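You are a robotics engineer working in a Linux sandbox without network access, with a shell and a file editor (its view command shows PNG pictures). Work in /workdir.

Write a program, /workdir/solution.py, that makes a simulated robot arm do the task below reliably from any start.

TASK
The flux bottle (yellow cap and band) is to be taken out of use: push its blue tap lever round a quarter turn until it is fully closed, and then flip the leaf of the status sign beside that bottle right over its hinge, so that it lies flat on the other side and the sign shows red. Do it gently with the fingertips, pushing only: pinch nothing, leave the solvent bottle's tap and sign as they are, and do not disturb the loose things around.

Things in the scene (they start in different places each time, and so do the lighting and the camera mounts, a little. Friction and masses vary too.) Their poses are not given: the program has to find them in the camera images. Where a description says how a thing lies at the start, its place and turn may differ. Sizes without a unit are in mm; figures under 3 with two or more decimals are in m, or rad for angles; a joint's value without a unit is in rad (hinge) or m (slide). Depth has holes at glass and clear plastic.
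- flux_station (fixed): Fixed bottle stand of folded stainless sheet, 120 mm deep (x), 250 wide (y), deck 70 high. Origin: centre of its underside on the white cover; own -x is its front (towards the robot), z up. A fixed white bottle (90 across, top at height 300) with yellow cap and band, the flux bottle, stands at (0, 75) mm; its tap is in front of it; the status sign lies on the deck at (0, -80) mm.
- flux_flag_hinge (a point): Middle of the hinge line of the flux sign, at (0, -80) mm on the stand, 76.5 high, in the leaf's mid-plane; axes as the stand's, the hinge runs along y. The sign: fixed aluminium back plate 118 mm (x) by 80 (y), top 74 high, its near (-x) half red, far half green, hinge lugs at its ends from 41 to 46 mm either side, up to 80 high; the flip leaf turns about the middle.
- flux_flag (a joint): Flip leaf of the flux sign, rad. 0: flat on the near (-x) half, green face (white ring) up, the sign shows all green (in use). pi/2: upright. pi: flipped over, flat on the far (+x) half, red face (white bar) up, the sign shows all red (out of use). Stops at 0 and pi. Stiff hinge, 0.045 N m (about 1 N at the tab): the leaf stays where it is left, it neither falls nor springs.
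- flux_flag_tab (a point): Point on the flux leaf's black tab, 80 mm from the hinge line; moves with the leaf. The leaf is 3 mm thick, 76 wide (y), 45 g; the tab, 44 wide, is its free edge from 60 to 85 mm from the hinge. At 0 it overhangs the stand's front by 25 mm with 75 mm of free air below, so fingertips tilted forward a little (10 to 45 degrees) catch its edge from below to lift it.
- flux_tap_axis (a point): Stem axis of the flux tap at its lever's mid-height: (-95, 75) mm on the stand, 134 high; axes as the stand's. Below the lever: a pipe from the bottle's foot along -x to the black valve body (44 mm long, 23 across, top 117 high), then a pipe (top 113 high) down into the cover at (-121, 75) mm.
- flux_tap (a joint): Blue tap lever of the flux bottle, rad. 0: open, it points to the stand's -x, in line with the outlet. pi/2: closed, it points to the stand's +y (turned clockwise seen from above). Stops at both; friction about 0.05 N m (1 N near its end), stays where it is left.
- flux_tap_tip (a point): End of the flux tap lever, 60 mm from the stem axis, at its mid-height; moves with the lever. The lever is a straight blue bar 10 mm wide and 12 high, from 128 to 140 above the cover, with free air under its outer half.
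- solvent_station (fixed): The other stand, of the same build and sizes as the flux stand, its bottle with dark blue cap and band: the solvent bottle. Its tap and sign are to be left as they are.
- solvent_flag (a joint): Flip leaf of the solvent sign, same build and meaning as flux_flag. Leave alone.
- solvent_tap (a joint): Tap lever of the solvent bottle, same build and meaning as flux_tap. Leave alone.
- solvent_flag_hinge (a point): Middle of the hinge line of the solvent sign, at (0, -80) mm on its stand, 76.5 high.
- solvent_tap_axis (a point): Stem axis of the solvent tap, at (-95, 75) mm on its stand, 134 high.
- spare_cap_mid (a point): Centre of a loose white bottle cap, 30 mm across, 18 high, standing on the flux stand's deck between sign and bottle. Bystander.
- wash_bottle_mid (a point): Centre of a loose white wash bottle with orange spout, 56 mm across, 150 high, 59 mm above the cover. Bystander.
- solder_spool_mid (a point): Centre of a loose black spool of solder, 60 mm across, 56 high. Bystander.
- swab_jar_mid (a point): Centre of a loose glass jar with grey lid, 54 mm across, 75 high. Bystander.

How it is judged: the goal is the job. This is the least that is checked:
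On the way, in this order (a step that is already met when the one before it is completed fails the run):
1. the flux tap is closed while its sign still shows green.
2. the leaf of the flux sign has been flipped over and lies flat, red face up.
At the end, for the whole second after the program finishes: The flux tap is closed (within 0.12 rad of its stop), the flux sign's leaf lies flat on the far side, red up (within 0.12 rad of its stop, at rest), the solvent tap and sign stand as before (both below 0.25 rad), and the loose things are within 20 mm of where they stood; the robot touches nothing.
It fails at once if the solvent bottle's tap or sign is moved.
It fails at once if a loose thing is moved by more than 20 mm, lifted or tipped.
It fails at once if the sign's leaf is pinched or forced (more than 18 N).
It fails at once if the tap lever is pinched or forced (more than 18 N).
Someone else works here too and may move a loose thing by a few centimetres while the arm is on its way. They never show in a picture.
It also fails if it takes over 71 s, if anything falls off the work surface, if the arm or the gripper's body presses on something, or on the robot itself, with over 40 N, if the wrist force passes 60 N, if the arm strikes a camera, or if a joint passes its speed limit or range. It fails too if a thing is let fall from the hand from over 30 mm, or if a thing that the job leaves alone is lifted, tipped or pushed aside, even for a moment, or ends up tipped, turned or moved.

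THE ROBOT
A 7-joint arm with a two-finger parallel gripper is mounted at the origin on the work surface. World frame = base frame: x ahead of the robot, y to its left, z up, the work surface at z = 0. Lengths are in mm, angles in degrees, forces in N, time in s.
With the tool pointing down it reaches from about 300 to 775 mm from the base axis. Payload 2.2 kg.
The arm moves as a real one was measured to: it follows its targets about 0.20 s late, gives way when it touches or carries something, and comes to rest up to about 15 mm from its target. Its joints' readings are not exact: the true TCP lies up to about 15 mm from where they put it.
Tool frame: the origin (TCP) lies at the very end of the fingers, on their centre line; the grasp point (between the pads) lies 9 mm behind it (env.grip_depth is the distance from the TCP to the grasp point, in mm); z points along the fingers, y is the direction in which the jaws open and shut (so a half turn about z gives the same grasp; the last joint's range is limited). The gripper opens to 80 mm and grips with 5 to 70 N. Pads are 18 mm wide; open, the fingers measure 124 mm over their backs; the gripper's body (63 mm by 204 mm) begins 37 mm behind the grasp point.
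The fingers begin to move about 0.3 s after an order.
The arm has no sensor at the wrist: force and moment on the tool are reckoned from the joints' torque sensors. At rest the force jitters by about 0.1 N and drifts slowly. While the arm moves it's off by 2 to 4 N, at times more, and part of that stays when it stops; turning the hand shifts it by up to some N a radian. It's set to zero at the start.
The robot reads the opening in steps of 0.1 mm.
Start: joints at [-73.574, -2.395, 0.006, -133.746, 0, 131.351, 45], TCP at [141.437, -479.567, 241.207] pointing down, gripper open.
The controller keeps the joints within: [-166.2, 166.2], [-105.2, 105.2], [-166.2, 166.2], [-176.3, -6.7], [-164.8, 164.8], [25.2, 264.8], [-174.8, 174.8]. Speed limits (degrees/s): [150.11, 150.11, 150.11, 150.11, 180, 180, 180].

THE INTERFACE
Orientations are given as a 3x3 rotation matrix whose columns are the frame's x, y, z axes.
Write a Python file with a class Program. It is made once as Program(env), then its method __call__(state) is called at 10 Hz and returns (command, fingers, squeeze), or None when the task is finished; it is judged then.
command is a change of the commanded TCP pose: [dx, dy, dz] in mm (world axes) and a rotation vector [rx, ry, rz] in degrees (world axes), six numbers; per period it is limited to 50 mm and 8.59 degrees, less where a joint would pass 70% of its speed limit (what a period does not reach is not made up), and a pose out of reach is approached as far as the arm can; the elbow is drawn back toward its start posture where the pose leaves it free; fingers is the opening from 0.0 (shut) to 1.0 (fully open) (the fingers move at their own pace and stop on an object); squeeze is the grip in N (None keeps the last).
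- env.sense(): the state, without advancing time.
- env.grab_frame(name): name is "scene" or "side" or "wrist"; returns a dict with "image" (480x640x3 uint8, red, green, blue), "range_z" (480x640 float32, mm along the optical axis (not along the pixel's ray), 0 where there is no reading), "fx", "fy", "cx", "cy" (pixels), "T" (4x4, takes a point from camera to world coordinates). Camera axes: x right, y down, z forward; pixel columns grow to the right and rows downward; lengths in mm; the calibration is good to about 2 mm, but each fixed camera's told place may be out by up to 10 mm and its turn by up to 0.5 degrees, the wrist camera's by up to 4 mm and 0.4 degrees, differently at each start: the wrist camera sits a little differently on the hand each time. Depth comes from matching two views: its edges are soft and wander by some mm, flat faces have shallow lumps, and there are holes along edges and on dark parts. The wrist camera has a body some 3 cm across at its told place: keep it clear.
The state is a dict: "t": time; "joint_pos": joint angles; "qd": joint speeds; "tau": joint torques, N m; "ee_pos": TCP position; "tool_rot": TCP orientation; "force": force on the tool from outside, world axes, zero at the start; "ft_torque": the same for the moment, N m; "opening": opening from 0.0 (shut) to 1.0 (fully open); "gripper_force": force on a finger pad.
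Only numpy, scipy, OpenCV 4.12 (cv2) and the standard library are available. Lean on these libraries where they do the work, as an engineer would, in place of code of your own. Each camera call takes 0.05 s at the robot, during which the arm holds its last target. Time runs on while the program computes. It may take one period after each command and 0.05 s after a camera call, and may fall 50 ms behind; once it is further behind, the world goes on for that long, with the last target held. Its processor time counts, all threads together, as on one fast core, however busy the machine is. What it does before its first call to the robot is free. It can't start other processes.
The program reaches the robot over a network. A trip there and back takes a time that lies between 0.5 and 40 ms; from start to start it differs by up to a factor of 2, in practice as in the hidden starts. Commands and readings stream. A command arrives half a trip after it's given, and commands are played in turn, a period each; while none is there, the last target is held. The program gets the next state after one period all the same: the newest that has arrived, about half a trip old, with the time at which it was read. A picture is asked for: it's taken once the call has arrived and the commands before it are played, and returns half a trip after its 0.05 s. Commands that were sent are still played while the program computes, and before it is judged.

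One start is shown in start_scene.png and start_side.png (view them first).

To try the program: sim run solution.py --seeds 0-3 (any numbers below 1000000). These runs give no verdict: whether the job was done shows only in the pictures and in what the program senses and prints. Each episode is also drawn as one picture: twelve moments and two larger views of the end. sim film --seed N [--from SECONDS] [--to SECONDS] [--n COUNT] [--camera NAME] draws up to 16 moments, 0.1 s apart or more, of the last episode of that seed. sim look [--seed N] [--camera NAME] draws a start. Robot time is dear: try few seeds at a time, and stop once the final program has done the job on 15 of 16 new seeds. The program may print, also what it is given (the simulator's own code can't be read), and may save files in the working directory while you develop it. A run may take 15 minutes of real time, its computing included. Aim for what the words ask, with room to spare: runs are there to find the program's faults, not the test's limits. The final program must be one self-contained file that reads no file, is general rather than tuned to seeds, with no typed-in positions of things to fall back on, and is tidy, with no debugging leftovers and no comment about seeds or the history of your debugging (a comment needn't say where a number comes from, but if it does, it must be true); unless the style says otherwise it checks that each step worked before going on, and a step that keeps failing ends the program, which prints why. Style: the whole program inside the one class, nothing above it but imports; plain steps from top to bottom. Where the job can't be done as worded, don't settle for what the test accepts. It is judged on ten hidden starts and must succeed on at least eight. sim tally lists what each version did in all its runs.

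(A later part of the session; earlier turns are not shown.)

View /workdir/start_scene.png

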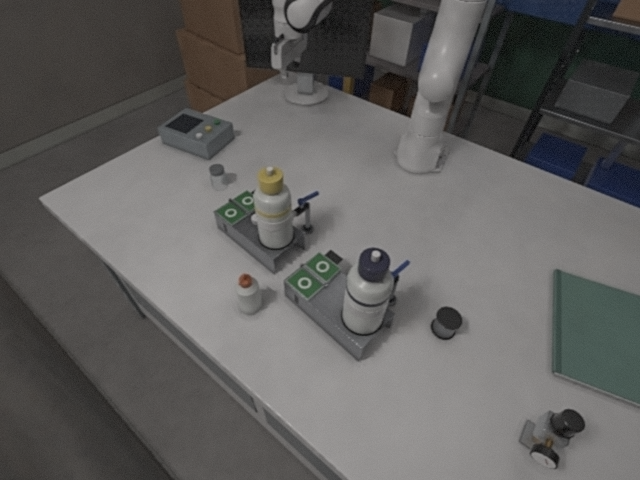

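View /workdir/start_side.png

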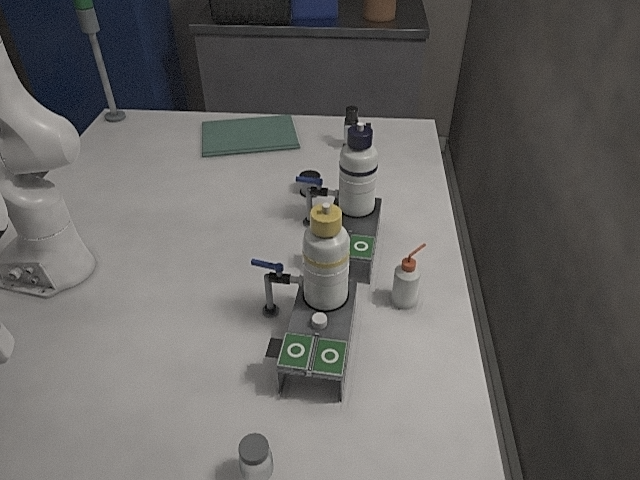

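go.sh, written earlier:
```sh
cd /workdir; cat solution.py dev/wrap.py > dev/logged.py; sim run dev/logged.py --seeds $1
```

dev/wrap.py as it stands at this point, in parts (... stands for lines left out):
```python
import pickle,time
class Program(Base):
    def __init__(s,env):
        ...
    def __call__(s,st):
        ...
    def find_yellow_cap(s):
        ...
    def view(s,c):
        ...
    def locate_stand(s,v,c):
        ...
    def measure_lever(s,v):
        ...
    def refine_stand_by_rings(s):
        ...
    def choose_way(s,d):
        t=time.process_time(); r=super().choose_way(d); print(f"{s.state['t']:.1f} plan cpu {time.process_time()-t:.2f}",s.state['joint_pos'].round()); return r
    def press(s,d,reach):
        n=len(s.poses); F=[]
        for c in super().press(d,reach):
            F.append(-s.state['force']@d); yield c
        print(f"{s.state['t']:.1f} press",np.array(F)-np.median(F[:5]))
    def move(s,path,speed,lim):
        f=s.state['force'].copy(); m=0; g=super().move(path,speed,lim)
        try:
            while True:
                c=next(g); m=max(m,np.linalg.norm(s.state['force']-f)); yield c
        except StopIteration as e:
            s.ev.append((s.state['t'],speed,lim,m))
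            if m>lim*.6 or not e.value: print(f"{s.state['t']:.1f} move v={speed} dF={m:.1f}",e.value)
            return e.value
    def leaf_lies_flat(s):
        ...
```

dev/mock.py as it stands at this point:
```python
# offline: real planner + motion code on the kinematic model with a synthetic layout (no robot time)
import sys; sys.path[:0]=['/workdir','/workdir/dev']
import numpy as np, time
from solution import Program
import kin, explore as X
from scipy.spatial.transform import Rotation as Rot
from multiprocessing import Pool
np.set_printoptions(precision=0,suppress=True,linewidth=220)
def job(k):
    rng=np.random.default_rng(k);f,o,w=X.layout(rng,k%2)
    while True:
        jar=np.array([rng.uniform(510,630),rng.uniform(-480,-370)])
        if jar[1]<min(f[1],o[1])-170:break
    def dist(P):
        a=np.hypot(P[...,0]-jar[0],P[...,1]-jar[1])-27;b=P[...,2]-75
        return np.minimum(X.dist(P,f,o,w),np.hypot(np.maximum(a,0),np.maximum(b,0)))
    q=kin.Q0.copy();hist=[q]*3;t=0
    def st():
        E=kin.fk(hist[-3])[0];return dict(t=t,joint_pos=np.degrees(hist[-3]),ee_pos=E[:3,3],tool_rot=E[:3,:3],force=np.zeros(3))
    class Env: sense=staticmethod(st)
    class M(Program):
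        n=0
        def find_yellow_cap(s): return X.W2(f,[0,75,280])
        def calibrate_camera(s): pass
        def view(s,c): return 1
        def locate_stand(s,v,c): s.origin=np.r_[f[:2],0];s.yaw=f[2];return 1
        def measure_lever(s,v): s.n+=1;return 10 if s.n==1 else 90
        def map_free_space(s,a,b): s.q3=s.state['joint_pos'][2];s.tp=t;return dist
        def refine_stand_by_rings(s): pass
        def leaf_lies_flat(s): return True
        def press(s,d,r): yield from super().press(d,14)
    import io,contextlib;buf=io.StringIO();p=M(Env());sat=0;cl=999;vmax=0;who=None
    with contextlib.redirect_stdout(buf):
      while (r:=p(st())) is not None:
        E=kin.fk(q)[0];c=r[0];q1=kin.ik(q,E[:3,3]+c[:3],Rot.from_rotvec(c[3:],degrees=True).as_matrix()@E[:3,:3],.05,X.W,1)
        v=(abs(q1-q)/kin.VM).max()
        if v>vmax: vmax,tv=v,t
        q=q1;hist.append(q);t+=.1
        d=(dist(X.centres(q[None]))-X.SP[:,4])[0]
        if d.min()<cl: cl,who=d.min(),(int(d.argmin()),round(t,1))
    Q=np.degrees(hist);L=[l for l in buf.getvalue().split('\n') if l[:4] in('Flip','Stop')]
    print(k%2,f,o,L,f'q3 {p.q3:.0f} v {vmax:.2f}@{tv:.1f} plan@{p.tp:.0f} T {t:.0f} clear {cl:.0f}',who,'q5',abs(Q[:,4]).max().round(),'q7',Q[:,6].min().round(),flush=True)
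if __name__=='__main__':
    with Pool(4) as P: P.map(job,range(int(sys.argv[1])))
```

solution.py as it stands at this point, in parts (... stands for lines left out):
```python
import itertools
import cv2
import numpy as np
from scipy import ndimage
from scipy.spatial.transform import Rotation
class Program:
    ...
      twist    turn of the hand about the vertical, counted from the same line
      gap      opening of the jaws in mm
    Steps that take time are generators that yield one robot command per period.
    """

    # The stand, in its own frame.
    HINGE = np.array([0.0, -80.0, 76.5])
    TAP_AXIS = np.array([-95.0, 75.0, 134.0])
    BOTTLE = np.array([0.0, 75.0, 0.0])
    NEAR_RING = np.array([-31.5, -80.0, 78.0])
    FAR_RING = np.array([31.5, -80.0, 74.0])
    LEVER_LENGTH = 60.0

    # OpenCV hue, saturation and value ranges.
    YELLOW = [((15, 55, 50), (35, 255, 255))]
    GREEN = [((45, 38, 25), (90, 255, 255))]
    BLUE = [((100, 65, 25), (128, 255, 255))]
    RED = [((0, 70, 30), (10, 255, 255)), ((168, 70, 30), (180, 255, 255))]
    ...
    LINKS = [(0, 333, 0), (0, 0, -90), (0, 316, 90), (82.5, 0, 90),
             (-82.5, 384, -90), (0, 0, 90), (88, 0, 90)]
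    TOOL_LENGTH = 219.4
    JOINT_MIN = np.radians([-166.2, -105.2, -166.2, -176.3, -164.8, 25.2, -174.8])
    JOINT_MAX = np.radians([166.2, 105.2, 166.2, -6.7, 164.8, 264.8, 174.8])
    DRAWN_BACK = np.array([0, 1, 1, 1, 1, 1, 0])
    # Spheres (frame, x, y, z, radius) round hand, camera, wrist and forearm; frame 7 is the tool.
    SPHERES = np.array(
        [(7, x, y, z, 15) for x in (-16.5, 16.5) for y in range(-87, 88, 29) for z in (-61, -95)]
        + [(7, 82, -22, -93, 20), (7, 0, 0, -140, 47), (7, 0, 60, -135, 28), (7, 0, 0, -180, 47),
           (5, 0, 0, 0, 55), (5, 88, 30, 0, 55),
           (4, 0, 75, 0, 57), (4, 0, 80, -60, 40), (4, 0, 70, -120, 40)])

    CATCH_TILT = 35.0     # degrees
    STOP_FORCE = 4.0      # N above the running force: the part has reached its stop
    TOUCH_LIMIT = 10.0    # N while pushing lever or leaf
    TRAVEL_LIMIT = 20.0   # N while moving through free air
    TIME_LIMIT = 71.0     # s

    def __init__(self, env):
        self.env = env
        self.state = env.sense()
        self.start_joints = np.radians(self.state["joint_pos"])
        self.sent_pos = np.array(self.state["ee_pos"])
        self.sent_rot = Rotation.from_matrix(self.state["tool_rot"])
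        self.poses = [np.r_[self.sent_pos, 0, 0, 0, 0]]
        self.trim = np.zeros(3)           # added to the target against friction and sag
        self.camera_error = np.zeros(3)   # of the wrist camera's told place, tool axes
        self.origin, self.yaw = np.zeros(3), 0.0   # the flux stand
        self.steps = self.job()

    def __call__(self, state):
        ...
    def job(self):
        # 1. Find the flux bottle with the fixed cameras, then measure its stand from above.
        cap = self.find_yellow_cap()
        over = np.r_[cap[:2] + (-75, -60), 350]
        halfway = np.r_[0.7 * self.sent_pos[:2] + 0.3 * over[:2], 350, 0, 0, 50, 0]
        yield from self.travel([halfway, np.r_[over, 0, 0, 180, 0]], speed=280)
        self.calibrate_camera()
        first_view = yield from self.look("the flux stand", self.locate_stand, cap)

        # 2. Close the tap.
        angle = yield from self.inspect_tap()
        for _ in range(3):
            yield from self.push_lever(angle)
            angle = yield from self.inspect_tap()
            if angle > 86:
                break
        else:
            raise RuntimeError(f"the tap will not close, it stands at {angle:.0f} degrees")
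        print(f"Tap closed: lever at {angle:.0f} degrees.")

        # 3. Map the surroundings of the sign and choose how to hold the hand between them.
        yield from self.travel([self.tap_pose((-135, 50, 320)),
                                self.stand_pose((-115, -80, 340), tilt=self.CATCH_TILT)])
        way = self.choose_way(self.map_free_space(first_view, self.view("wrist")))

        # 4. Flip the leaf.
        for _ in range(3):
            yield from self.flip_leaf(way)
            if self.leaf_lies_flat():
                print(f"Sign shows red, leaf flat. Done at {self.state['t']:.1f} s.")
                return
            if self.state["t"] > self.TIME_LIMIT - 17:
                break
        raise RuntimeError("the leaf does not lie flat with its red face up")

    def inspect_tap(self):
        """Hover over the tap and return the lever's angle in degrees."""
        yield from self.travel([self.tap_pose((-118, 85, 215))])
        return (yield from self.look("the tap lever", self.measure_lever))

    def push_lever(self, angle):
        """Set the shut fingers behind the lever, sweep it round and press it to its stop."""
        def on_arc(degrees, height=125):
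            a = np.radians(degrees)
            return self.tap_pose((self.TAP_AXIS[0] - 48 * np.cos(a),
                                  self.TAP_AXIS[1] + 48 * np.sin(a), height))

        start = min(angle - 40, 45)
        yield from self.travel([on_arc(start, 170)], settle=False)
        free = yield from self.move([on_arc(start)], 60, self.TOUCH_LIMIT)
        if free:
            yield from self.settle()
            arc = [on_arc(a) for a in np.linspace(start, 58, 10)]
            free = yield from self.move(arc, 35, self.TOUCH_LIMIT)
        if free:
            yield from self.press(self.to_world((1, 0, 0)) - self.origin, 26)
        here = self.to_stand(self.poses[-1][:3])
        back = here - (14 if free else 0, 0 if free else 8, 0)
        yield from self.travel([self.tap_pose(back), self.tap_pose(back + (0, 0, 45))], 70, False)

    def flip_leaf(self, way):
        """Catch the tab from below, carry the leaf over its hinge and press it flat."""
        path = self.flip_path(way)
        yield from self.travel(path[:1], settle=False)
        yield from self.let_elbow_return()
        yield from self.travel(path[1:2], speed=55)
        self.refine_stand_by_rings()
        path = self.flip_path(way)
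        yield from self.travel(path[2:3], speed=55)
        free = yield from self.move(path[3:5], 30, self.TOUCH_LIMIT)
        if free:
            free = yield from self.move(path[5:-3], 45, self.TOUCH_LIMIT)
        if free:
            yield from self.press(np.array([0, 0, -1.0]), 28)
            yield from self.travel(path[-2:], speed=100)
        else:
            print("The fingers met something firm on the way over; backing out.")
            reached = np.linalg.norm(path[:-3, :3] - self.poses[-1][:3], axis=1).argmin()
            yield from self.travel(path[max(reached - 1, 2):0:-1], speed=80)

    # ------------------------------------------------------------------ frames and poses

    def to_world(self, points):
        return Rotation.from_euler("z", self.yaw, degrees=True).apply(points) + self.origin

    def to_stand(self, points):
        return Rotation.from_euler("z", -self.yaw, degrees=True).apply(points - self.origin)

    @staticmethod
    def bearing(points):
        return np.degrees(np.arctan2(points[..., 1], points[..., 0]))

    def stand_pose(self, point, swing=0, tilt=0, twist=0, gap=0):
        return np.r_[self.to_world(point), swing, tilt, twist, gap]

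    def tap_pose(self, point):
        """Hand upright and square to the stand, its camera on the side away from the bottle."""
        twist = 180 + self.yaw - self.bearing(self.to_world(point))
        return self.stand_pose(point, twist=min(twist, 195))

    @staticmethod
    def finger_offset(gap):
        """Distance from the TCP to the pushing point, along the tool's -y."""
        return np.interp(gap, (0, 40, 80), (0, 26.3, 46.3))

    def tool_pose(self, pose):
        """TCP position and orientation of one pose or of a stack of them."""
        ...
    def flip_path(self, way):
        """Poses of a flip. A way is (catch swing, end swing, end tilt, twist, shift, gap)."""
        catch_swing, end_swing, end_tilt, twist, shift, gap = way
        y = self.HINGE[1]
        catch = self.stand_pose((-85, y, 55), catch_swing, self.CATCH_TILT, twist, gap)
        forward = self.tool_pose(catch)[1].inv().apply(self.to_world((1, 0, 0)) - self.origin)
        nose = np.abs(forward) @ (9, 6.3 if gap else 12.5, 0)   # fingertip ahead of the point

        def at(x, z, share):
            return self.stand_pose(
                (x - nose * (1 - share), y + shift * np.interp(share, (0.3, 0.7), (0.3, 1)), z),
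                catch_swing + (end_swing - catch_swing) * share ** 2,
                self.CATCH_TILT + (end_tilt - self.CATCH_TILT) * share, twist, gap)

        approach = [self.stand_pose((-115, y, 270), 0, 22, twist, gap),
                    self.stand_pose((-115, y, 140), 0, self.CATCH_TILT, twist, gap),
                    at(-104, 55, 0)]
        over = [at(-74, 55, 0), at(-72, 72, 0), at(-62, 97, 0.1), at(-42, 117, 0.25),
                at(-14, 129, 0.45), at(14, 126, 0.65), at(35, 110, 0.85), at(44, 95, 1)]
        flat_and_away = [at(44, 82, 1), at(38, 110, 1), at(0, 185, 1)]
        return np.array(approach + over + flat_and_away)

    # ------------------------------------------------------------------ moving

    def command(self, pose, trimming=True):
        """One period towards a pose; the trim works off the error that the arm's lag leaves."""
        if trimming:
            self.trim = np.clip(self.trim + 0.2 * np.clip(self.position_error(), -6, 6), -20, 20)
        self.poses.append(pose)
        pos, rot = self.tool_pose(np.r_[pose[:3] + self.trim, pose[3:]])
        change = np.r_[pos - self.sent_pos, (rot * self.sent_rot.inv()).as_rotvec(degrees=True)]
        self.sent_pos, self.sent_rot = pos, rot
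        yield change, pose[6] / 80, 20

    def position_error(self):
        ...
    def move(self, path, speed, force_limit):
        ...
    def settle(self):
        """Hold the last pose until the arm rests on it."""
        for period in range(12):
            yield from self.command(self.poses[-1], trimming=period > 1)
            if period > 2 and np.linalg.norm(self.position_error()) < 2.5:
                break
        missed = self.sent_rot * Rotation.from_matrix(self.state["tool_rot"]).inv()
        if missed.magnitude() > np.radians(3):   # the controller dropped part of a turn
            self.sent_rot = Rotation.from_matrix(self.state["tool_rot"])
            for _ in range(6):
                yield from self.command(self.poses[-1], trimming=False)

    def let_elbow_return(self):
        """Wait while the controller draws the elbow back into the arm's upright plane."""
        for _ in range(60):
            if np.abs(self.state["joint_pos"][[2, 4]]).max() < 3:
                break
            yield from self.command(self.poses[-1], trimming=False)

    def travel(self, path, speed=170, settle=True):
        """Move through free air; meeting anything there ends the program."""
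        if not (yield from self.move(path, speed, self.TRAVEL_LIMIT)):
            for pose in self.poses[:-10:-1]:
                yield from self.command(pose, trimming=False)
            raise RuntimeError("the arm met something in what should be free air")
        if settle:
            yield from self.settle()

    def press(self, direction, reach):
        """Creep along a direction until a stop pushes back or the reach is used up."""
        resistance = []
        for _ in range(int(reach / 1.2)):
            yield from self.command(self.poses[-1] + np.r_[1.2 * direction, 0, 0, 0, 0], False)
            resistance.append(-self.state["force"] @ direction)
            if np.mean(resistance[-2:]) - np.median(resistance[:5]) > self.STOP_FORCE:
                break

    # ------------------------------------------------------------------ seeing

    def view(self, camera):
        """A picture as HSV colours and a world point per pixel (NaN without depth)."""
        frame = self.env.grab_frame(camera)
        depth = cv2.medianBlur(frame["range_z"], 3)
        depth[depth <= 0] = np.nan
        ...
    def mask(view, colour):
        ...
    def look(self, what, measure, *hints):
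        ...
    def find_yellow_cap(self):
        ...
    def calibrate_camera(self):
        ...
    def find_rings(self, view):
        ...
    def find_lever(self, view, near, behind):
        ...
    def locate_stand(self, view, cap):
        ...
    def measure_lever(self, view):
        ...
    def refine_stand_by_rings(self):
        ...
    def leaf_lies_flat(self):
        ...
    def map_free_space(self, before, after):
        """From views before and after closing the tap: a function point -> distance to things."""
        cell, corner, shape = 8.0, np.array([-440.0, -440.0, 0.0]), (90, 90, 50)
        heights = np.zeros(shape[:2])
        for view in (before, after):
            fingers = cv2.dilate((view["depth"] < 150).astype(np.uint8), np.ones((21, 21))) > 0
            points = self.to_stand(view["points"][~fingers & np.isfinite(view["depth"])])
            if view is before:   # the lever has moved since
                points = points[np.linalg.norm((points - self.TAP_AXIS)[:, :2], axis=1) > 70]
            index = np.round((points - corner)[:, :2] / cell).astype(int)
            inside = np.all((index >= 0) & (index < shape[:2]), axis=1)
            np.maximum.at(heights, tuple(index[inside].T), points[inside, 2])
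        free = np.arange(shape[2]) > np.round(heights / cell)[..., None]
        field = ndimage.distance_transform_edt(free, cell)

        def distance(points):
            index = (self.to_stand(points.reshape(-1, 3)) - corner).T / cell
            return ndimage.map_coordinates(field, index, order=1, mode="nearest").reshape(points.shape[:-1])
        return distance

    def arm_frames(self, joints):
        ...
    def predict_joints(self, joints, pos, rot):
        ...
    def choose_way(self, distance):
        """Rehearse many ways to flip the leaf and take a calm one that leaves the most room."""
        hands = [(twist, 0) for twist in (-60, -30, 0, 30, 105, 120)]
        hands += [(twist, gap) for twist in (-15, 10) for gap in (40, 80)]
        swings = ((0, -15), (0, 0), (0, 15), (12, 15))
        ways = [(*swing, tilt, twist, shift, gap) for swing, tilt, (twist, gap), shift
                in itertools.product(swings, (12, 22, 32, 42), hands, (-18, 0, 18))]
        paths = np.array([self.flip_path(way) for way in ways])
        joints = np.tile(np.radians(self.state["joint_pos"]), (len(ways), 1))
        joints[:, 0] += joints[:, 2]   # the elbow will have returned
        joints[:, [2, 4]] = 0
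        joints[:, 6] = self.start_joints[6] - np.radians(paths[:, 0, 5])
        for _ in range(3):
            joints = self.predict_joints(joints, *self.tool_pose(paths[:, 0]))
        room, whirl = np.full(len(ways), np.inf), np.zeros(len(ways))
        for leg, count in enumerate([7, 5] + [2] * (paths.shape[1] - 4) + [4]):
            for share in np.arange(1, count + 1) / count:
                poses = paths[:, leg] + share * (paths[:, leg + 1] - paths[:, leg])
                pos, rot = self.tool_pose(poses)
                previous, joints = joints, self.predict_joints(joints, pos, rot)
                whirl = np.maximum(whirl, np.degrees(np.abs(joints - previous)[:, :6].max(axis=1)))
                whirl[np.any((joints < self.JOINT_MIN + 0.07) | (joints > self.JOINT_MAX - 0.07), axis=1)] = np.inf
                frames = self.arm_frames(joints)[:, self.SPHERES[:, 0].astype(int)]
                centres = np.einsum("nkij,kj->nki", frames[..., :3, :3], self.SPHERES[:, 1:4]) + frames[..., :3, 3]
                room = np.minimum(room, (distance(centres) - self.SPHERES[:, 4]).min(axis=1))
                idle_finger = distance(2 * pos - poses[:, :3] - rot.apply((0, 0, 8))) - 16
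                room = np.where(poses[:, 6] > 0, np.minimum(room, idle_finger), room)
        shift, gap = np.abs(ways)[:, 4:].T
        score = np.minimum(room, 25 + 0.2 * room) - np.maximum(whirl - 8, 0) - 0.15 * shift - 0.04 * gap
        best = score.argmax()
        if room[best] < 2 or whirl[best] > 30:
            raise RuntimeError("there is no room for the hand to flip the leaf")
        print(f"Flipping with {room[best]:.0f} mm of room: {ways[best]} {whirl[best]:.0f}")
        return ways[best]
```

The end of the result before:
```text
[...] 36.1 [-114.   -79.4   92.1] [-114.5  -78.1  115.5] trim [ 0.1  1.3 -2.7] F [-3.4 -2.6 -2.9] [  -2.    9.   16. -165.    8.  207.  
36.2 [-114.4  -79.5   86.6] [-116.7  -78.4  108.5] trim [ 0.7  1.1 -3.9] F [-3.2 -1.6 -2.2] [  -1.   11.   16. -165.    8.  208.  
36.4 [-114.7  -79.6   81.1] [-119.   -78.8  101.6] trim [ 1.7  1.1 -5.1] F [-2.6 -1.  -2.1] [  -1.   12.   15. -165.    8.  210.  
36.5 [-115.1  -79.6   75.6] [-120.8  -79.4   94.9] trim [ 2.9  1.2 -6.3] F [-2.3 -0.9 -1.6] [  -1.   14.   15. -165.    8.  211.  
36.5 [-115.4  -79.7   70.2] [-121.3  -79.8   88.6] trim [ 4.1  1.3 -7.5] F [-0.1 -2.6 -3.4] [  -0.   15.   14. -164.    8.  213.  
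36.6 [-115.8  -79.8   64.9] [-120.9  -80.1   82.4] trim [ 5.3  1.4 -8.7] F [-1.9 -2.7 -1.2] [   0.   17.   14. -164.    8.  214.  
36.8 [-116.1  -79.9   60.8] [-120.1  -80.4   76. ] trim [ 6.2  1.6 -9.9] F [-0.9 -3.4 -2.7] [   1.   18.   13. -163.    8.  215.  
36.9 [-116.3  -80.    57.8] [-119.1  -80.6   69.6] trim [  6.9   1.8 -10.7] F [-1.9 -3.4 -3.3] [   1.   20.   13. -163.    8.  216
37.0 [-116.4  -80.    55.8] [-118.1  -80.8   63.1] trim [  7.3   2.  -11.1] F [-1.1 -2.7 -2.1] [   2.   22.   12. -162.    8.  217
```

```bash
cd /workdir; cat > dev/fit2.py <<'E'
import sys; sys.path[:0]=['/workdir','/workdir/dev']
import pickle,glob,numpy as np,kin
from solution import Program
np.set_printoptions(precision=2,suppress=True,linewidth=200)
P=Program.__new__(Program)
for f in sorted(glob.glob('data/r_*')):
    log=pickle.load(open(f,'rb'))[0]
    U=np.array([np.r_[l[1][:3]+l[2],l[1][3:]] for l in log]);p,R=P.tool_pose(U)
    t=np.array([l[0]['t'] for l in log]);q=np.radians([l[0]['joint_pos'] for l in log])
    X=np.array([l[0]['ee_pos'] for l in log]);e=p-X
    J=np.array([kin.fk(x)[1][:3] for x in q])*1000*np.pi/180
    dq=np.degrees(np.gradient(q,axis=0))*10;s=np.zeros_like(dq)
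    for i in range(1,len(s)): s[i]=np.where(abs(dq[i])>.4,np.sign(dq[i]),s[i-1])
    d=np.diff(p,axis=0,prepend=p[:1])
    use=[i for i in range(12,len(t)-2) if not(12<t[i]<16 or 39.3<t[i]<41.5 or t[i]>59) and abs(d[i-7:i+1]).max()<11 and t[i]-t[i-6]<.62 and np.linalg.norm(X[i+1]-X[i-1])>.8]
    A=np.concatenate([np.stack([d[i-k] for i in use])[...,None] for k in range(7)]+[(J[use]*s[use,None,:])[...,:6],J[use][...,:6]],2).reshape(-1,19)
    b=e[use].ravel();x=np.linalg.solve(A.T@A+np.diag([.5]*7+[30]*12),A.T@b);r=(b-A@x).reshape(-1,3)
    print(f,len(use),'taps',x[:7],x[:7].sum().round(2),'\n  fric',x[7:13],'off',x[13:],'res',r.std(0))
    c=[*range(7),*range(13,19)];print('  w/o',(b-A[:,c]@np.linalg.lstsq(A[:,c],b,rcond=None)[0]).reshape(-1,3).std(0))
E
python3 dev/fit2.py
cat > dev/hm.py <<'E'
import sys; sys.path[:0]=['/workdir','/workdir/dev']
import pickle,numpy as np,cv2
from solution import Program
out=[]
for n in sys.argv[1:]:
    log,fr,ev=pickle.load(open(f'data/r_{n}.pkl','rb'))
    P=Program.__new__(Program);k=[i for i,f in enumerate(fr) if f[0]['t']>12 and f[0]['ee_pos'][2]>300][0];P.origin,P.yaw=fr[k][2:]
    row=[]
    for a,b in((fr[1][1],dict(fr[1][1],depth=fr[1][1]['depth']*np.nan)),(dict(fr[1][1],depth=fr[1][1]['depth']*np.nan),fr[k][1])):
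        D=P.map_free_space(a,b);g=np.stack(np.meshgrid(np.arange(270,-440,-4.),np.arange(270,-440,-4.),np.arange(0,392,8.),indexing='ij'),-1)
        h=(D(P.to_world(g.reshape(-1,3))).reshape(g.shape[:3])<3).sum(2)*8
        row.append(cv2.resize(cv2.applyColorMap(np.clip(h*.7,0,255).astype(np.uint8),cv2.COLORMAP_TURBO),None,fx=3,fy=3,interpolation=0))
    out.append(np.hstack(row))
cv2.imwrite('m.png',np.vstack(out))
E
python3 dev/hm.py 557_245 602_-38
```

View /workdir/m.png

```text
data/r_557_245.pkl 239 taps [ 0.54  1.37  1.25  0.58  0.17 -0.44  0.55] 4.01 
  fric [0.05 0.03 0.16 0.18 0.4  0.24] off [ 0.04 -0.23  0.22  0.26  0.1  -0.3 ] res [3.18 1.38 1.92]
  w/o [3.8  1.7  1.89]
data/r_602_-38.pkl 255 taps [ 0.2   2.02  0.45  0.8   0.22 -0.44  0.31] 3.56 
  fric [0.05 0.01 0.06 0.18 0.47 0.32] off [ 0.58 -0.77 -0.56 -0.52  0.43  0.89] res [3.06 2.14 4.49]
  w/o [3.54 2.3  4.52]
```

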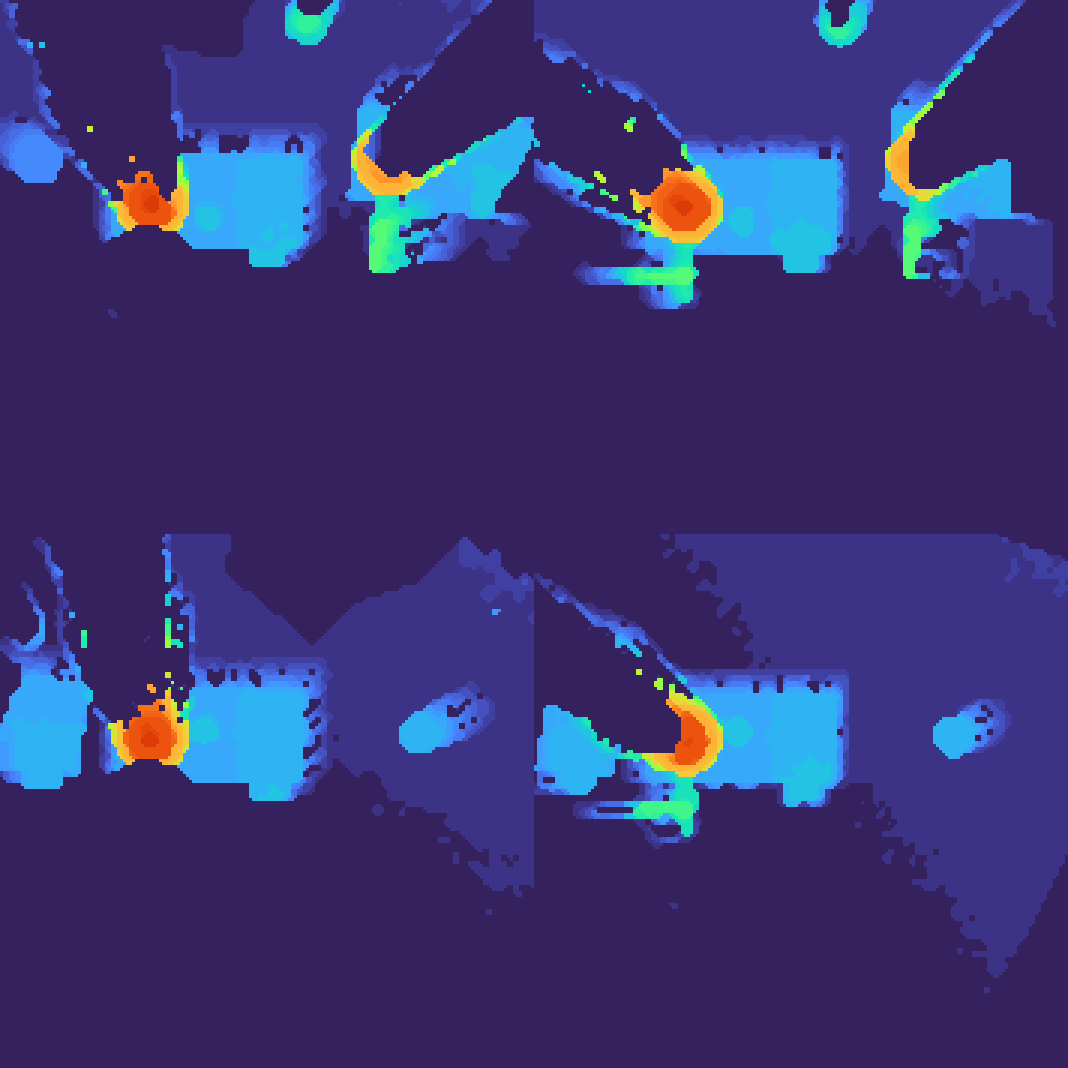

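```bash
cd /workdir; cat > dev/pl.py <<'E'
import sys; sys.path[:0]=['/workdir','/workdir/dev']
import pickle,numpy as np,kin
src=open('solution.py').read().replace("room = np.minimum(room, (distance(centres) - self.SPHERES[:, 4]).min(axis=1))","dd=distance(centres) - self.SPHERES[:, 4]; m=dd.min(1)<room; WHO[m]=np.c_[dd.argmin(1),np.full(len(m),leg),self.to_stand(centres[np.arange(len(m)),dd.argmin(1)])][m]; room=np.minimum(room,dd.min(1))").replace("room, whirl = np.full","WHO=np.zeros((len(ways),5)); room, whirl = np.full").replace("best = score.argmax()","best = score.argmax()\n        for b in list(np.argsort(-score)[:6])+[i for i,w in enumerate(ways) if w[:3]==(0,15,22) and w[4]==0]: print(ways[b],round(room[b]),round(whirl[b],1),WHO[b].round())")
exec(src);np.set_printoptions(suppress=True)
for n in sys.argv[1:]:
    log,fr,ev=pickle.load(open(f'data/r_{n}.pkl','rb'))
    P=Program.__new__(Program);k=[i for i,f in enumerate(fr) if f[0]['t']>12 and f[0]['ee_pos'][2]>300][0];P.origin,P.yaw=fr[k][2:]
    P.state=fr[k][0];P.start_joints=kin.Q0;print(n)
    P.choose_way(P.map_free_space(fr[1][1],fr[k][1]))
E
python3 dev/pl.py 557_245 602_-38
```

```text
557_245
(0, 15, 12, 105, 0, 0) 19 7.4 [   6.    2. -115. -100.  107.]
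(0, 0, 12, -60, 0, 0) 18 7.4 [  20.    2. -113.  -98.  110.]
(0, 15, 12, -60, 0, 0) 18 7.4 [  20.    2. -113.  -98.  110.]
(0, -15, 12, -60, 0, 0) 18 7.4 [  20.    2. -113.  -98.  110.]
(0, 15, 12, 120, 0, 0) 18 7.4 [   6.    2. -113.  -98.  110.]
(0, 0, 12, 120, 0, 0) 18 7.4 [   6.    2. -113.  -98.  110.]
(0, 15, 22, -60, 0, 0) 3 7.4 [  12.   10.  -51. -124.  105.]
(0, 15, 22, -30, 0, 0) 9 7.4 [  0.   7. -18.  -0. 198.]
(0, 15, 22, 0, 0, 0) 7 7.4 [ 14.   7. -12.   2. 192.]
(0, 15, 22, 30, 0, 0) 12 7.4 [  13.    9.   49. -173.  186.]
(0, 15, 22, 105, 0, 0) 3 7.4 [  14.   10.  -58. -102.  106.]
(0, 15, 22, 120, 0, 0) 3 7.4 [  14.   10.  -51. -124.  105.]
(0, 15, 22, -15, 0, 40) -12 7.6 [  26.    9.   20. -201.  136.]
(0, 15, 22, -15, 0, 80) -8 7.7 [  26.    9.   13. -219.  132.]
(0, 15, 22, 10, 0, 40) -13 7.3 [  27.    9.   53. -198.  186.]
(0, 15, 22, 10, 0, 80) -15 7.3 [  26.    8.   39. -212.  182.]
Flipping with 19 mm of room: (0, 15, 12, 105, 0, 0) 7
602_-38
(12, 15, 22, 120, 18, 0) 2 6.4 [ 14.  10. -60. -73. 105.]
(0, 15, 22, 120, 18, 0) 2 6.4 [ 14.  10. -60. -73. 105.]
(12, 15, 22, -60, 18, 0) 2 6.4 [  28.    6.  -28. -141.  232.]
(0, 0, 22, 120, 0, 0) -2 6.4 [   2.   11.  -33. -107.  151.]
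(0, 0, 22, -60, 0, 0) -2 6.4 [  24.   11.  -33. -107.  151.]
(0, -15, 22, 120, 0, 0) -3 6.4 [ 34.  10. -96.  44. 245.]
(0, 15, 22, -60, 0, 0) -9 6.4 [ 33.  10. -49. -81. 313.]
(0, 15, 22, -30, 0, 0) -14 6.4 [  30.   10.  -45. -124.  198.]
(0, 15, 22, 0, 0, 0) -12 6.4 [  30.    8.  -35. -135.  229.]
(0, 15, 22, 30, 0, 0) -18 6.4 [  30.    7.  -36. -129.  258.]
(0, 15, 22, 105, 0, 0) -9 6.4 [ 33.  10. -49. -81. 313.]
(0, 15, 22, 120, 0, 0) -9 6.4 [ 33.  10. -49. -81. 313.]
(0, 15, 22, -15, 0, 40) -27 6.5 [  29.   11.  -27. -101.  235.]
(0, 15, 22, -15, 0, 80) -43 6.6 [  29.    9.  -32. -116.  216.]
(0, 15, 22, 10, 0, 40) -31 6.4 [  31.   11.  -32. -104.  276.]
(0, 15, 22, 10, 0, 80) -44 6.3 [  31.   11.  -33. -122.  261.]
Flipping with 2 mm of room: (12, 15, 22, 120, 18, 0) 6
```

```bash
cd /workdir; python3 - <<'E'
import sys; sys.path[:0]=['/workdir']
import pickle,numpy as np,cv2
from solution import Program
np.set_printoptions(suppress=True,precision=0)
log,fr,ev=pickle.load(open('data/r_602_-38.pkl','rb'))
P=Program.__new__(Program);P.origin,P.yaw=fr[4][2:]
for k in(1,4):
    v=fr[k][1];S=P.to_stand(np.nan_to_num(v['points']).reshape(-1,3)).reshape(480,640,3)
    fing=cv2.dilate((v["depth"] < 150).astype(np.uint8), np.ones((21, 21))) > 0
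    m=(abs(S[...,0]+35)<60)&(abs(S[...,1]+120)<60)&(S[...,2]>110)&~fing
    print(k,m.sum(),np.argwhere(m)[:10],S[m][:10],v['depth'][m][:10])
    for a,b in np.argwhere(m)[:1]: print(v['depth'][a-4:a+5,b-4:b+5])
E
```

```text
1 1 [[479 230]] [[ -33. -124.  297.]] [205.]
[[611. 612. 612. 612. 612. 612. 612. 612. 612.]
 [604. 605. 606. 607. 606. 606. 606. 605. 604.]
 [546. 555. 557. 557. 555. 546. 539. 333.  nan]
 [382. 391. 391. 382. 370. 350.  nan  nan  nan]
 [215. 218. 218. 218. 205.  nan  nan  nan  nan]]
4 0 [] [] []
```

```bash
cd /workdir; python3 - <<'E'
import re
s=open('solution.py').read()
def between(a,b,new):
    global s
    i=s.index(a);j=s.index(b,i);s=s[:i]+new+s[j:]
def rep(a,b):
    global s
    assert a in s,a
    s=s.replace(a,b)
rep("CATCH_TILT = 35.0 ","CATCH_TILT = 40.0 ")
between("    STOP_FORCE","    TOUCH_LIMIT",'''    TOUCH_FORCE = 3.0     # N above the running force: the fingertip has met the tab
    STOP_FORCE = 4.0      # N above the running force: the part has reached its stop
''')
rep("TOUCH_LIMIT = 10.0    #","PUSH_LIMIT = 11.0     #")
rep('''        self.camera_error = np.zeros(3) ''','''        self.free_force = np.zeros(3)     # force reading at the last rest in free air
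        self.camera_error = np.zeros(3) ''')
rep('''self.stand_pose((-115, -80, 340), tilt=self.CATCH_TILT)])''','''self.stand_pose((-100, -95, 400), tilt=30)])''')
rep("self.TIME_LIMIT - 17","self.TIME_LIMIT - 21")
between("    def push_lever","    # ------------------------------------------------------------------ frames",'''    def push_lever(self, angle):
        """Set the shut fingers behind the lever, sweep it round and press it to its stop."""
        def on_arc(degrees, height=126):
            a = np.radians(degrees)
            return self.tap_pose((self.TAP_AXIS[0] - 47 * np.cos(a),
                                  self.TAP_AXIS[1] + 47 * np.sin(a), height))

        forward, _, up = self.stand_axes()
        start = min(angle - 42, 40)
        yield from self.travel([on_arc(start, 170)])
        free = yield from self.move([on_arc(start)], 50, self.PUSH_LIMIT, np.eye(3))
        if free:
            yield from self.settle()
            arc = [on_arc(a) for a in np.linspace(start, 58, 10)]
            free = yield from self.move(arc, 35, self.PUSH_LIMIT, [up])
        if free:
            yield from self.press(forward, 32, self.STOP_FORCE, [up])
        back = self.to_stand(self.poses[-1][:3]) - (24 if free else 0, 0, 0)
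        yield from self.travel([self.tap_pose(back), self.tap_pose(back + (0, 0, 50))], 70, False)

    def flip_leaf(self, way):
        """Catch the tab from below, carry the leaf over its hinge and press it flat."""
        forward, left, up = self.stand_axes()
        above, near = self.flip_path(way)[:2]
        yield from self.travel([above], settle=False)
        yield from self.let_elbow_return()
        yield from self.travel([near], speed=55)
        self.refine_stand_by_rings()
        path = self.flip_path(way)
        before_tab, at_tab, over, away = path[2], path[3], path[4:-3], path[-2:]
        yield from self.travel([before_tab], speed=55)

        # Feel for the tab's edge; the lift starts from where it was found.
        yield from self.press(forward, 30, self.TOUCH_FORCE, [left, up])
        found = np.clip((self.poses[-1] - at_tab)[:3] @ forward, -3, 6)
        over[:, :3] += np.outer(np.interp(np.arange(len(over)), (1, 4), (found, 0)), forward)
        if (yield from self.move(over, 40, self.PUSH_LIMIT, [left])):
            yield from self.press(-up, 32, self.STOP_FORCE, [left])
            yield from self.travel(away, speed=100)
        else:
            print("The fingers met something firm on the way over; backing out.")
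            reached = np.linalg.norm(path[:-3, :3] - self.poses[-1][:3], axis=1).argmin()
            yield from self.travel(path[max(reached - 1, 2):0:-1], speed=70)

''')
rep('''    @staticmethod
    def bearing''','''    def stand_axes(self):
        """The stand's x, y and z in the world, as rows."""
        return self.to_world(np.eye(3)) - self.origin

    @staticmethod
    def bearing''')
rep("apply(self.to_world((1, 0, 0)) - self.origin)","apply(self.stand_axes()[0])")
between("                    self.stand_pose((-115, y, 140)","        flat_and_away",'''                    self.stand_pose((-115, y, 140), 0, self.CATCH_TILT, twist, gap),
                    at(-97, 56, 0), at(-74, 56, 0)]
        # At first the fingertip follows the circle of the tab's edge: cutting inside would jam it.
        over = [at(-71, 78, 0), at(-63, 98, 0), at(-49, 116, 0.05), at(-31, 129, 0.2),
                at(-8, 133, 0.42), at(16, 127, 0.65), at(35, 111, 0.85), at(44, 96, 1)]
''')
between("    def command(","    def let_elbow_return",'''    def command(self, pose, trim_axes=()):
        """One period towards a pose, working off the position error along the given axes only."""
        error = np.clip(self.position_error(), -6, 6)
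        for axis in trim_axes:
            self.trim = np.clip(self.trim + 0.15 * (error @ axis) * axis, -18, 18)
        self.poses.append(pose)
        pos, rot = self.tool_pose(np.r_[pose[:3] + self.trim, pose[3:]])
        shift, turn = pos - self.sent_pos, (rot * self.sent_rot.inv()).as_rotvec(degrees=True)
        turn *= 8.4 / max(8.4, np.linalg.norm(turn))   # the robot would drop any more than this
        self.sent_pos, self.sent_rot = pos, Rotation.from_rotvec(turn, degrees=True) * self.sent_rot
        yield np.r_[shift, turn], pose[6] / 80, 20

    def position_error(self):
        """Where the pushing point should be by now, given the arm's lag, less where it is."""
        due = np.mean(self.poses[-5:][:4], axis=0)
        sideways = self.state["tool_rot"][:, 1] * self.finger_offset(due[6])
        return due[:3] - (self.state["ee_pos"] - sideways)

    def move(self, path, speed, force_limit, trim_axes):
        """Follow poses smoothly. If the force passes the limit, back off and return False."""
        path = np.vstack([self.poses[-1], path])
        legs = np.abs(np.diff(path, axis=0))
        seconds = np.maximum(np.linalg.norm(legs[:, :3], axis=1) / speed,
                             (legs[:, 3:6] / (25, 25, 75)).max(axis=1))
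        knots = np.r_[0, np.cumsum(seconds + 1e-6)]
        times = np.arange(-0.1, knots[-1] + 0.3, 0.1)
        samples = np.column_stack([np.interp(times, knots, column) for column in path.T])
        for pose in ndimage.uniform_filter1d(samples, 5, axis=0, mode="nearest"):
            if np.linalg.norm(self.state["force"] - self.free_force) > force_limit:
                for earlier in self.poses[-3:-10:-2]:
                    yield from self.command(earlier)
                return False
            yield from self.command(pose, trim_axes)
        return True

    def settle(self):
        """Hold the last pose, in free air, until the arm rests on it."""
        for period in range(10):
            yield from self.command(self.poses[-1], np.eye(3) if period > 2 else ())
            if period > 3 and np.linalg.norm(self.position_error()) < 3:
                break
        self.free_force = np.array(self.state["force"])
        missed = self.sent_rot * Rotation.from_matrix(self.state["tool_rot"]).inv()
        if missed.magnitude() > np.radians(4):   # a joint's speed limit cut a turn short
            self.sent_rot = Rotation.from_matrix(self.state["tool_rot"])
            for _ in range(8):
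                yield from self.command(self.poses[-1])

''')
rep("yield from self.command(self.poses[-1], trimming=False)","yield from self.command(self.poses[-1])")
between("        if not (yield from self.move(path, speed","            raise RuntimeError(\"the arm met",'''        trim_axes = np.eye(3) if speed < 60 else ()
        if not (yield from self.move(path, speed, self.TRAVEL_LIMIT, trim_axes)):
''')
between("    def press(","    # ------------------------------------------------------------------ seeing",'''    def press(self, direction, reach, force, trim_axes):
        """Creep along a direction until something pushes back or the reach is used up."""
        resistance = []
        for _ in range(int(reach / 1.2)):
            yield from self.command(self.poses[-1] + np.r_[1.2 * direction, 0, 0, 0, 0], trim_axes)
            resistance.append(-self.state["force"] @ direction)
            if (np.mean(resistance[-2:]) - np.median(resistance[:5]) > force
                    or resistance[-1] + self.free_force @ direction > self.PUSH_LIMIT):
                break

''')
between("        cell, corner, shape","        def distance",'''        cell, corner, shape = 8.0, np.array([-440.0, -440.0, 0.0]), (90, 90, 50)
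        solid = np.zeros(shape, bool)
        solid[..., 0] = True
        for view in (before, after):
            unsure = cv2.dilate((view["depth"] < 150).astype(np.uint8), np.ones((21, 21))) > 0
            unsure[-12:] = True   # like the fingers, the hand smears the depth next to it
            points = self.to_stand(view["points"][~unsure & np.isfinite(view["depth"])])
            if view is before:   # the lever has moved since
                points = points[np.linalg.norm((points - self.TAP_AXIS)[:, :2], axis=1) > 70]
            index = np.round((points - corner) / cell).astype(int)
            index = index[np.all((index >= 0) & (index < shape), axis=1)]
            hits = np.bincount(np.ravel_multi_index(index.T, shape), minlength=solid.size)
            solid |= hits.reshape(shape) >= 5
        solid = np.logical_or.accumulate(solid[..., ::-1], axis=2)[..., ::-1]   # and all beneath
        field = ndimage.distance_transform_edt(~solid, cell)

''')
between("        shift, gap = np.abs","        best =",'''        twist, shift, gap = np.transpose(ways)[3:]
        askew = np.radians(twist + self.bearing(self.to_world(self.HINGE)) - self.yaw)
        score = (np.minimum(room, 20 + 0.3 * room) - np.maximum(whirl - 8, 0)
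                 - 0.15 * np.abs(shift) - 0.03 * gap
                 - 4 * np.sin(askew) ** 2)   # the fingers' flat side catches best
''')
open('solution.py','w').write(s)
w=open('dev/wrap.py').read()
w=w.replace("def press(s,d,reach):","def press(s,d,reach,*a):").replace("super().press(d,reach)","super().press(d,reach,*a)").replace('np.array(F)-np.median(F[:5]))','len(F),(np.array(F)-np.median(F[:5]))[-9:],"at",s.log[-1][3],"ref",s.log[-1][4])')
w=w.replace("def move(s,path,speed,lim):","def move(s,path,speed,lim,ax):").replace("super().move(path,speed,lim)","super().move(path,speed,lim,ax)").replace("f=s.state['force'].copy()","f=s.free_force.copy()")
open('dev/wrap.py','w').write(w)
m=open('dev/mock.py').read().replace("def press(s,d,r): yield from super().press(d,14)","def press(s,d,r,*a): yield from super().press(d,23 if r==30 else 14,*a)");open('dev/mock.py','w').write(m)
E
python3 dev/pl.py 557_245 602_-38 | grep -v '^(0, 15, 22'; OMP_NUM_THREADS=1 python3 dev/mock.py 32 | sort | cut -c1-200
```

```text
557_245
(0, 0, 12, 120, 0, 0) 20 8.9 [   6.    2. -116.  -99.  108.]
(0, 15, 12, 120, 0, 0) 20 8.9 [   6.    2. -116.  -99.  108.]
(0, -15, 12, 120, 0, 0) 20 8.9 [   6.    2. -116.  -99.  108.]
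(0, -15, 12, -60, 0, 0) 20 8.9 [  20.    2. -116.  -99.  108.]
(0, 0, 12, -60, 0, 0) 20 8.9 [  20.    2. -116.  -99.  108.]
(0, 15, 12, -60, 0, 0) 20 8.9 [  20.    2. -116.  -99.  108.]
Flipping with 20 mm of room: (0, -15, 12, 120, 0, 0) 9
602_-38
(12, 15, 22, 10, 0, 80) 22 7.7 [  16.    2. -106.  -64.  114.]
(12, 15, 12, 10, 0, 80) 22 7.7 [  16.    2. -106.  -64.  114.]
(12, 15, 32, 10, 0, 80) 22 7.7 [  16.    2. -106.  -64.  114.]
(0, 15, 12, 10, 0, 80) 19 7.7 [  16.    2. -103.  -56.  112.]
(0, 0, 32, 10, 0, 80) 19 7.7 [  16.    2. -103.  -56.  112.]
Flipping with 22 mm of room: (12, 15, 12, 10, 0, 80) 8
0 [ 552. -195.   10.] [633. 152. -11.] ['Flipping with 5 mm of room: (0, 15, 42, 10, -18, 40) 7'] q3 13 v 0.66@2.8 plan@19 T 40 clear 10 (34, 38.2) q5 17.0 q7 -151.0
0 [ 554. -134.   -4.] [661. 201.   6.] ['Flipping with 32 mm of room: (12, 15, 12, 10, 0, 80) 8'] q3 14 v 0.66@2.9 plan@19 T 40 clear 29 (29, 12.1) q5 20.0 q7 -141.0
0 [ 561. -179.   -3.] [673. 171.  11.] ['Flipping with 30 mm of room: (12, 15, 22, 10, 0, 80) 8'] q3 14 v 0.66@2.8 plan@19 T 40 clear 25 (34, 37.8) q5 18.0 q7 -148.0
0 [ 561. -208.    2.] [602. 187.  -5.] ['Flipping with 24 mm of room: (12, 15, 32, 10, 0, 80) 7'] q3 13 v 0.66@2.8 plan@19 T 40 clear 22 (34, 37.5) q5 16.0 q7 -151.0
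0 [ 562. -178.    5.] [584. 154.   8.] ['Flipping with 24 mm of room: (12, 15, 32, 10, 0, 80) 7'] q3 13 v 0.66@2.8 plan@19 T 40 clear 20 (34, 37.8) q5 17.0 q7 -151.0
0 [ 569. -171.   -9.] [674. 147.   8.] ['Flipping with 27 mm of room: (12, 15, 22, -30, -18, 0) 8'] q3 12 v 0.66@2.8 plan@19 T 42 clear 26 (34, 40.1) q5 19.0 q7 -139.0
0 [ 573. -158.   -6.] [583. 206.  -7.] ['Flipping with 31 mm of room: (0, 0, 12, -15, -18, 80) 8'] q3 12 v 0.66@2.8 plan@19 T 41 clear 29 (29, 12.1) q5 10.0 q7 -140.0
0 [ 595. -180.  -11.] [624. 164. -10.] ['Flipping with 33 mm of room: (0, 15, 12, 10, 0, 80) 8'] q3 10 v 0.67@2.8 plan@19 T 38 clear 29 (29, 12.1) q5 6.0 q7 -136.0
0 [ 599. -209.    3.] [620. 157.  -3.] ['Flipping with 26 mm of room: (12, 15, 32, 10, -18, 80) 7'] q3 7 v 0.67@2.8 plan@19 T 37 clear 23 (34, 34.4) q5 16.0 q7 -150.0
0 [ 616. -175.    2.] [593. 162.   2.] ['Flipping with 20 mm of room: (12, 15, 12, 10, 0, 80) 7'] q3 7 v 0.67@2.8 plan@19 T 36 clear 18 (34, 34.1) q5 16.0 q7 -150.0
0 [ 618. -163.  -10.] [586. 167.  -9.] ['Flipping with 33 mm of room: (0, 15, 12, 10, 0, 80) 7'] q3 8 v 0.67@2.9 plan@19 T 36 clear 29 (29, 12.1) q5 4.0 q7 -134.0
0 [ 627. -193.    9.] [581. 164. -10.] ['Flipping with 16 mm of room: (0, 15, 42, 10, 0, 80) 7'] q3 3 v 0.67@2.8 plan@19 T 36 clear 17 (0, 34.0) q5 10.0 q7 -150.0
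0 [ 635. -167.   12.] [598. 146. -10.] ['Flipping with 16 mm of room: (12, 15, 42, 10, 0, 80) 7'] q3 2 v 0.66@2.8 plan@19 T 36 clear 17 (0, 34.0) q5 14.0 q7 -150.0
0 [ 643. -195.    1.] [614. 149. -10.] ['Flipping with 28 mm of room: (12, 15, 12, 10, -18, 80) 7'] q3 1 v 0.66@2.8 plan@19 T 36 clear 27 (34, 34.1) q5 14.0 q7 -149.0
0 [ 653. -200.   -3.] [593. 209.  -4.] ['Flipping with 29 mm of room: (0, 15, 12, -15, -18, 80) 7'] q3 0 v 0.66@2.8 plan@19 T 36 clear 29 (29, 12.1) q5 3.0 q7 -147.0
0 [ 662. -181.    1.] [658. 159.   5.] ['Flipping with 24 mm of room: (12, 15, 32, 10, 0, 80) 7'] q3 -1 v 0.65@2.8 plan@19 T 36 clear 25 (0, 34.1) q5 13.0 q7 -149.0
1 [557. 171.   0.] [ 584. -140.  -12.] ['Flipping with 32 mm of room: (0, -15, 12, 120, 0, 0) 9'] q3 10 v 0.66@3.3 plan@19 T 42 clear 29 (29, 12.4) q5 12.0 q7 -136.0
1 [567. 170.   2.] [ 554. -142.   10.] ['Flipping with 33 mm of room: (0, -15, 12, 120, 0, 0) 9'] q3 10 v 0.66@3.3 plan@19 T 43 clear 29 (29, 12.4) q5 11.0 q7 -136.0
1 [605. 204.  -5.] [ 558. -155.    5.] ['Flipping with 33 mm of room: (0, 15, 12, 120, 0, 0) 8'] q3 5 v 0.67@3.4 plan@19 T 43 clear 29 (29, 12.6) q5 8.0 q7 -134.0
1 [612. 143.   6.] [ 565. -161.    0.] ['Flipping with 25 mm of room: (0, 0, 12, 120, 0, 0) 8'] q3 8 v 0.67@3.3 plan@19 T 42 clear 25 (1, 38.1) q5 6.0 q7 -135.0
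1 [617. 206.  -9.] [ 673. -155.   -2.] ['Flipping with 37 mm of room: (0, 15, 22, -30, -18, 0) 8'] q3 4 v 0.67@3.4 plan@19 T 40 clear 29 (29, 12.6) q5 8.0 q7 -134.0
1 [631. 202.   7.] [ 579. -154.    9.] ['Flipping with 22 mm of room: (12, 15, 42, 0, 0, 0) 7'] q3 4 v 0.67@3.4 plan@19 T 37 clear 22 (8, 35.1) q5 17.0 q7 -134.0
1 [640. 181.  -9.] [ 565. -182.    8.] ['Flipping with 37 mm of room: (0, 15, 22, -30, -18, 0) 8'] q3 3 v 0.65@3.3 plan@19 T 40 clear 29 (29, 12.6) q5 8.0 q7 -133.0
1 [640. 195.  -4.] [ 556. -176.   -8.] ['Flipping with 37 mm of room: (12, 15, 22, -30, -18, 0) 7'] q3 3 v 0.63@3.3 plan@19 T 40 clear 29 (29, 12.6) q5 18.0 q7 -133.0
1 [641. 155.  -9.] [ 592. -204.    7.] ['Flipping with 33 mm of room: (0, 15, 12, 120, 0, 0) 8'] q3 3 v 0.67@3.3 plan@19 T 43 clear 29 (29, 12.5) q5 5.0 q7 -133.0
1 [652. 178.   5.] [ 562. -180.   12.] ['Flipping with 34 mm of room: (0, 0, 12, -60, 0, 0) 7'] q3 2 v 0.65@3.3 plan@19 T 41 clear 29 (29, 12.6) q5 6.0 q7 -133.0
1 [655. 195.   0.] [ 587. -134.   -3.] ['Flipping with 33 mm of room: (0, 15, 12, -60, 0, 0) 7'] q3 1 v 0.63@3.3 plan@19 T 40 clear 29 (29, 12.6) q5 6.0 q7 -133.0
1 [660. 143.   1.] [ 598. -147.   -3.] ['Flipping with 21 mm of room: (0, -15, 12, 120, 18, 0) 7'] q3 2 v 0.67@3.3 plan@19 T 42 clear 21 (27, 36.9) q5 5.0 q7 -133.0
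1 [662. 198.   7.] [ 584. -136.   11.] ['Flipping with 34 mm of room: (0, 0, 12, -60, 0, 0) 7'] q3 0 v 0.63@3.4 plan@19 T 39 clear 29 (29, 12.6) q5 6.0 q7 -133.0
1 [663. 153.   2.] [ 651. -187.   10.] ['Flipping with 29 mm of room: (0, 15, 12, 30, -18, 0) 7'] q3 2 v 0.67@3.3 plan@19 T 36 clear 29 (29, 12.5) q5 5.0 q7 -133.0
1 [667. 135.   4.] [ 611. -184.  -11.] ['Flipping with 33 mm of room: (0, 15, 12, 120, 0, 0) 7'] q3 2 v 0.67@3.3 plan@19 T 41 clear 29 (29, 12.5) q5 5.0 q7 -133.0
1 [679. 193.  -9.] [ 579. -191.   10.] ['Flipping with 35 mm of room: (0, 15, 32, 0, -18, 0) 7'] q3 -2 v 0.61@17.3 plan@19 T 36 clear 29 (29, 12.7) q5 7.0 q7 -132.0
```

```bash
cd /workdir; python3 - <<'E'
s=open('solution.py').read()
a='''            index = np.round((points - corner) / cell)'''
s=s.replace(a,'''            points = points[np.any(np.abs(points - self.TAB) > (20, 32, 25), axis=1)]   # to be touched
'''+a)
s=s.replace('''    TAP_AXIS =''','''    TAB = np.array([-80.0, -80.0, 76.5])
    TAP_AXIS =''',1)
open('solution.py','w').write(s)
E
rm data/r_*; bash dev/go.sh 3-4
```

```text
seed 3: ran (49.89 s, 0.55 s of it while the program computed)
  peaks (forces smoothed over 0.04 s; joint_speed as a share of its limit): {'wrist_N': 12.35, 'joint_speed': 0.46}
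  printed:
    cap 557_245
    4.3 stand True [554.9 174.3  11.4] 3.3 cam [ 0.6  0.3 -2.4]
    6.7 lever 14.7 [-1.   3.4 -4.7]
    14.2 press 20 [ 1.5  1.   0.4 -0.5  1.8  2.   2.8  3.4  4.3] at [-109.1  112.8  125.6] ref [-95.9 114.9 126. ]
    17.4 lever 88.3 [-0.6  1.1  0.3]
    Tap closed: lever at 88 degrees.
    Flipping with 23 mm of room: (0, -15, 12, -60, 0, 0) 9
    21.6 plan cpu 0.65 [  -0.  -33.    9. -147.   10.  143.   37.]
    33.2 refine [-5.9 -0.7  3. ]
    38.1 press 24 [-1.7 -1.1 -0.9 -1.1 -0.9 -0.3  0.9  1.6  3.1] at [-88.1 -79.9  54.6] ref [-80. -80.  56.]
    43.2 move v=40 dF=10.3 True
    45.8 press 26 [-1.3 -1.1 -1.3  1.5  1.5  2.   2.3  2.7  3.1] at [ 44.  -80.4  76.7] ref [ 44.  -80.   64.8]
    flat True 5272 2865 5.6
    Sign shows red, leaf flat. Done at 48.5 s.
    qmin [ -74.  -37.  -11. -167.   -4.  112. -135.] qmax [  32.   29.   17. -122.   14.  227.  109.]
seed 4: ran (51.64 s, 0.52 s of it while the program computed)
  peaks (forces smoothed over 0.04 s; joint_speed as a share of its limit): {'wrist_N': 10.06, 'joint_speed': 0.46}
  printed:
    cap 602_-38
    3.9 stand True [ 602.5 -110.7   11.4] -1.8 cam [-1.3  0.5  4. ]
    6.2 lever 16.7 [-0.4  5.2 -4.1]
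    13.8 press 20 [1.6 1.9 2.4 2.2 1.4 1.8 3.2 3.6 4.2] at [-107.1  113.5  125.7] ref [-95.9 114.9 126. ]
    17.0 lever 90.7 [-0.6  1.7  0.3]
    Tap closed: lever at 91 degrees.
    Flipping with 41 mm of room: (12, 15, 12, 10, -18, 80) 8
    21.5 plan cpu 0.67 [ -31.  -19.    9. -136.    6.  146.   40.]
    27.7 refine [-2.9 -0.9  4.1]
    32.2 press 20 [0.3 0.2 1.1 0.9 0.6 1.1 0.4 1.7 3.5] at [-83.7 -84.9  56.1] ref [-81.  -85.4  56. ]
    33.5 move v=40 dF=11.3 False
    The fingers met something firm on the way over; backing out.
    flat False 0 0 0
    41.1 refine [0.5 0.1 4. ]
    46.0 press 24 [0.6 0.7 2.2 1.1 1.2 1.5 1.  1.7 2.7] at [-78.9 -85.1  55.7] ref [-76.2 -85.4  56. ]
    47.2 move v=40 dF=11.3 False
    The fingers met something firm on the way over; backing out.
    flat False 0 0 0
    Stopped at 50.3 s: the leaf does not lie flat with its red face up
    qmin [ -74.  -19.   -2. -155.  -15.  115. -138.] qmax [  -1.   33.   13. -119.    6.  215.   45.]
seed 3 drawn, picture: /workdir/pics/film_18_3.png
seed 4 drawn, picture: /workdir/pics/film_18_4.png
2 run
```

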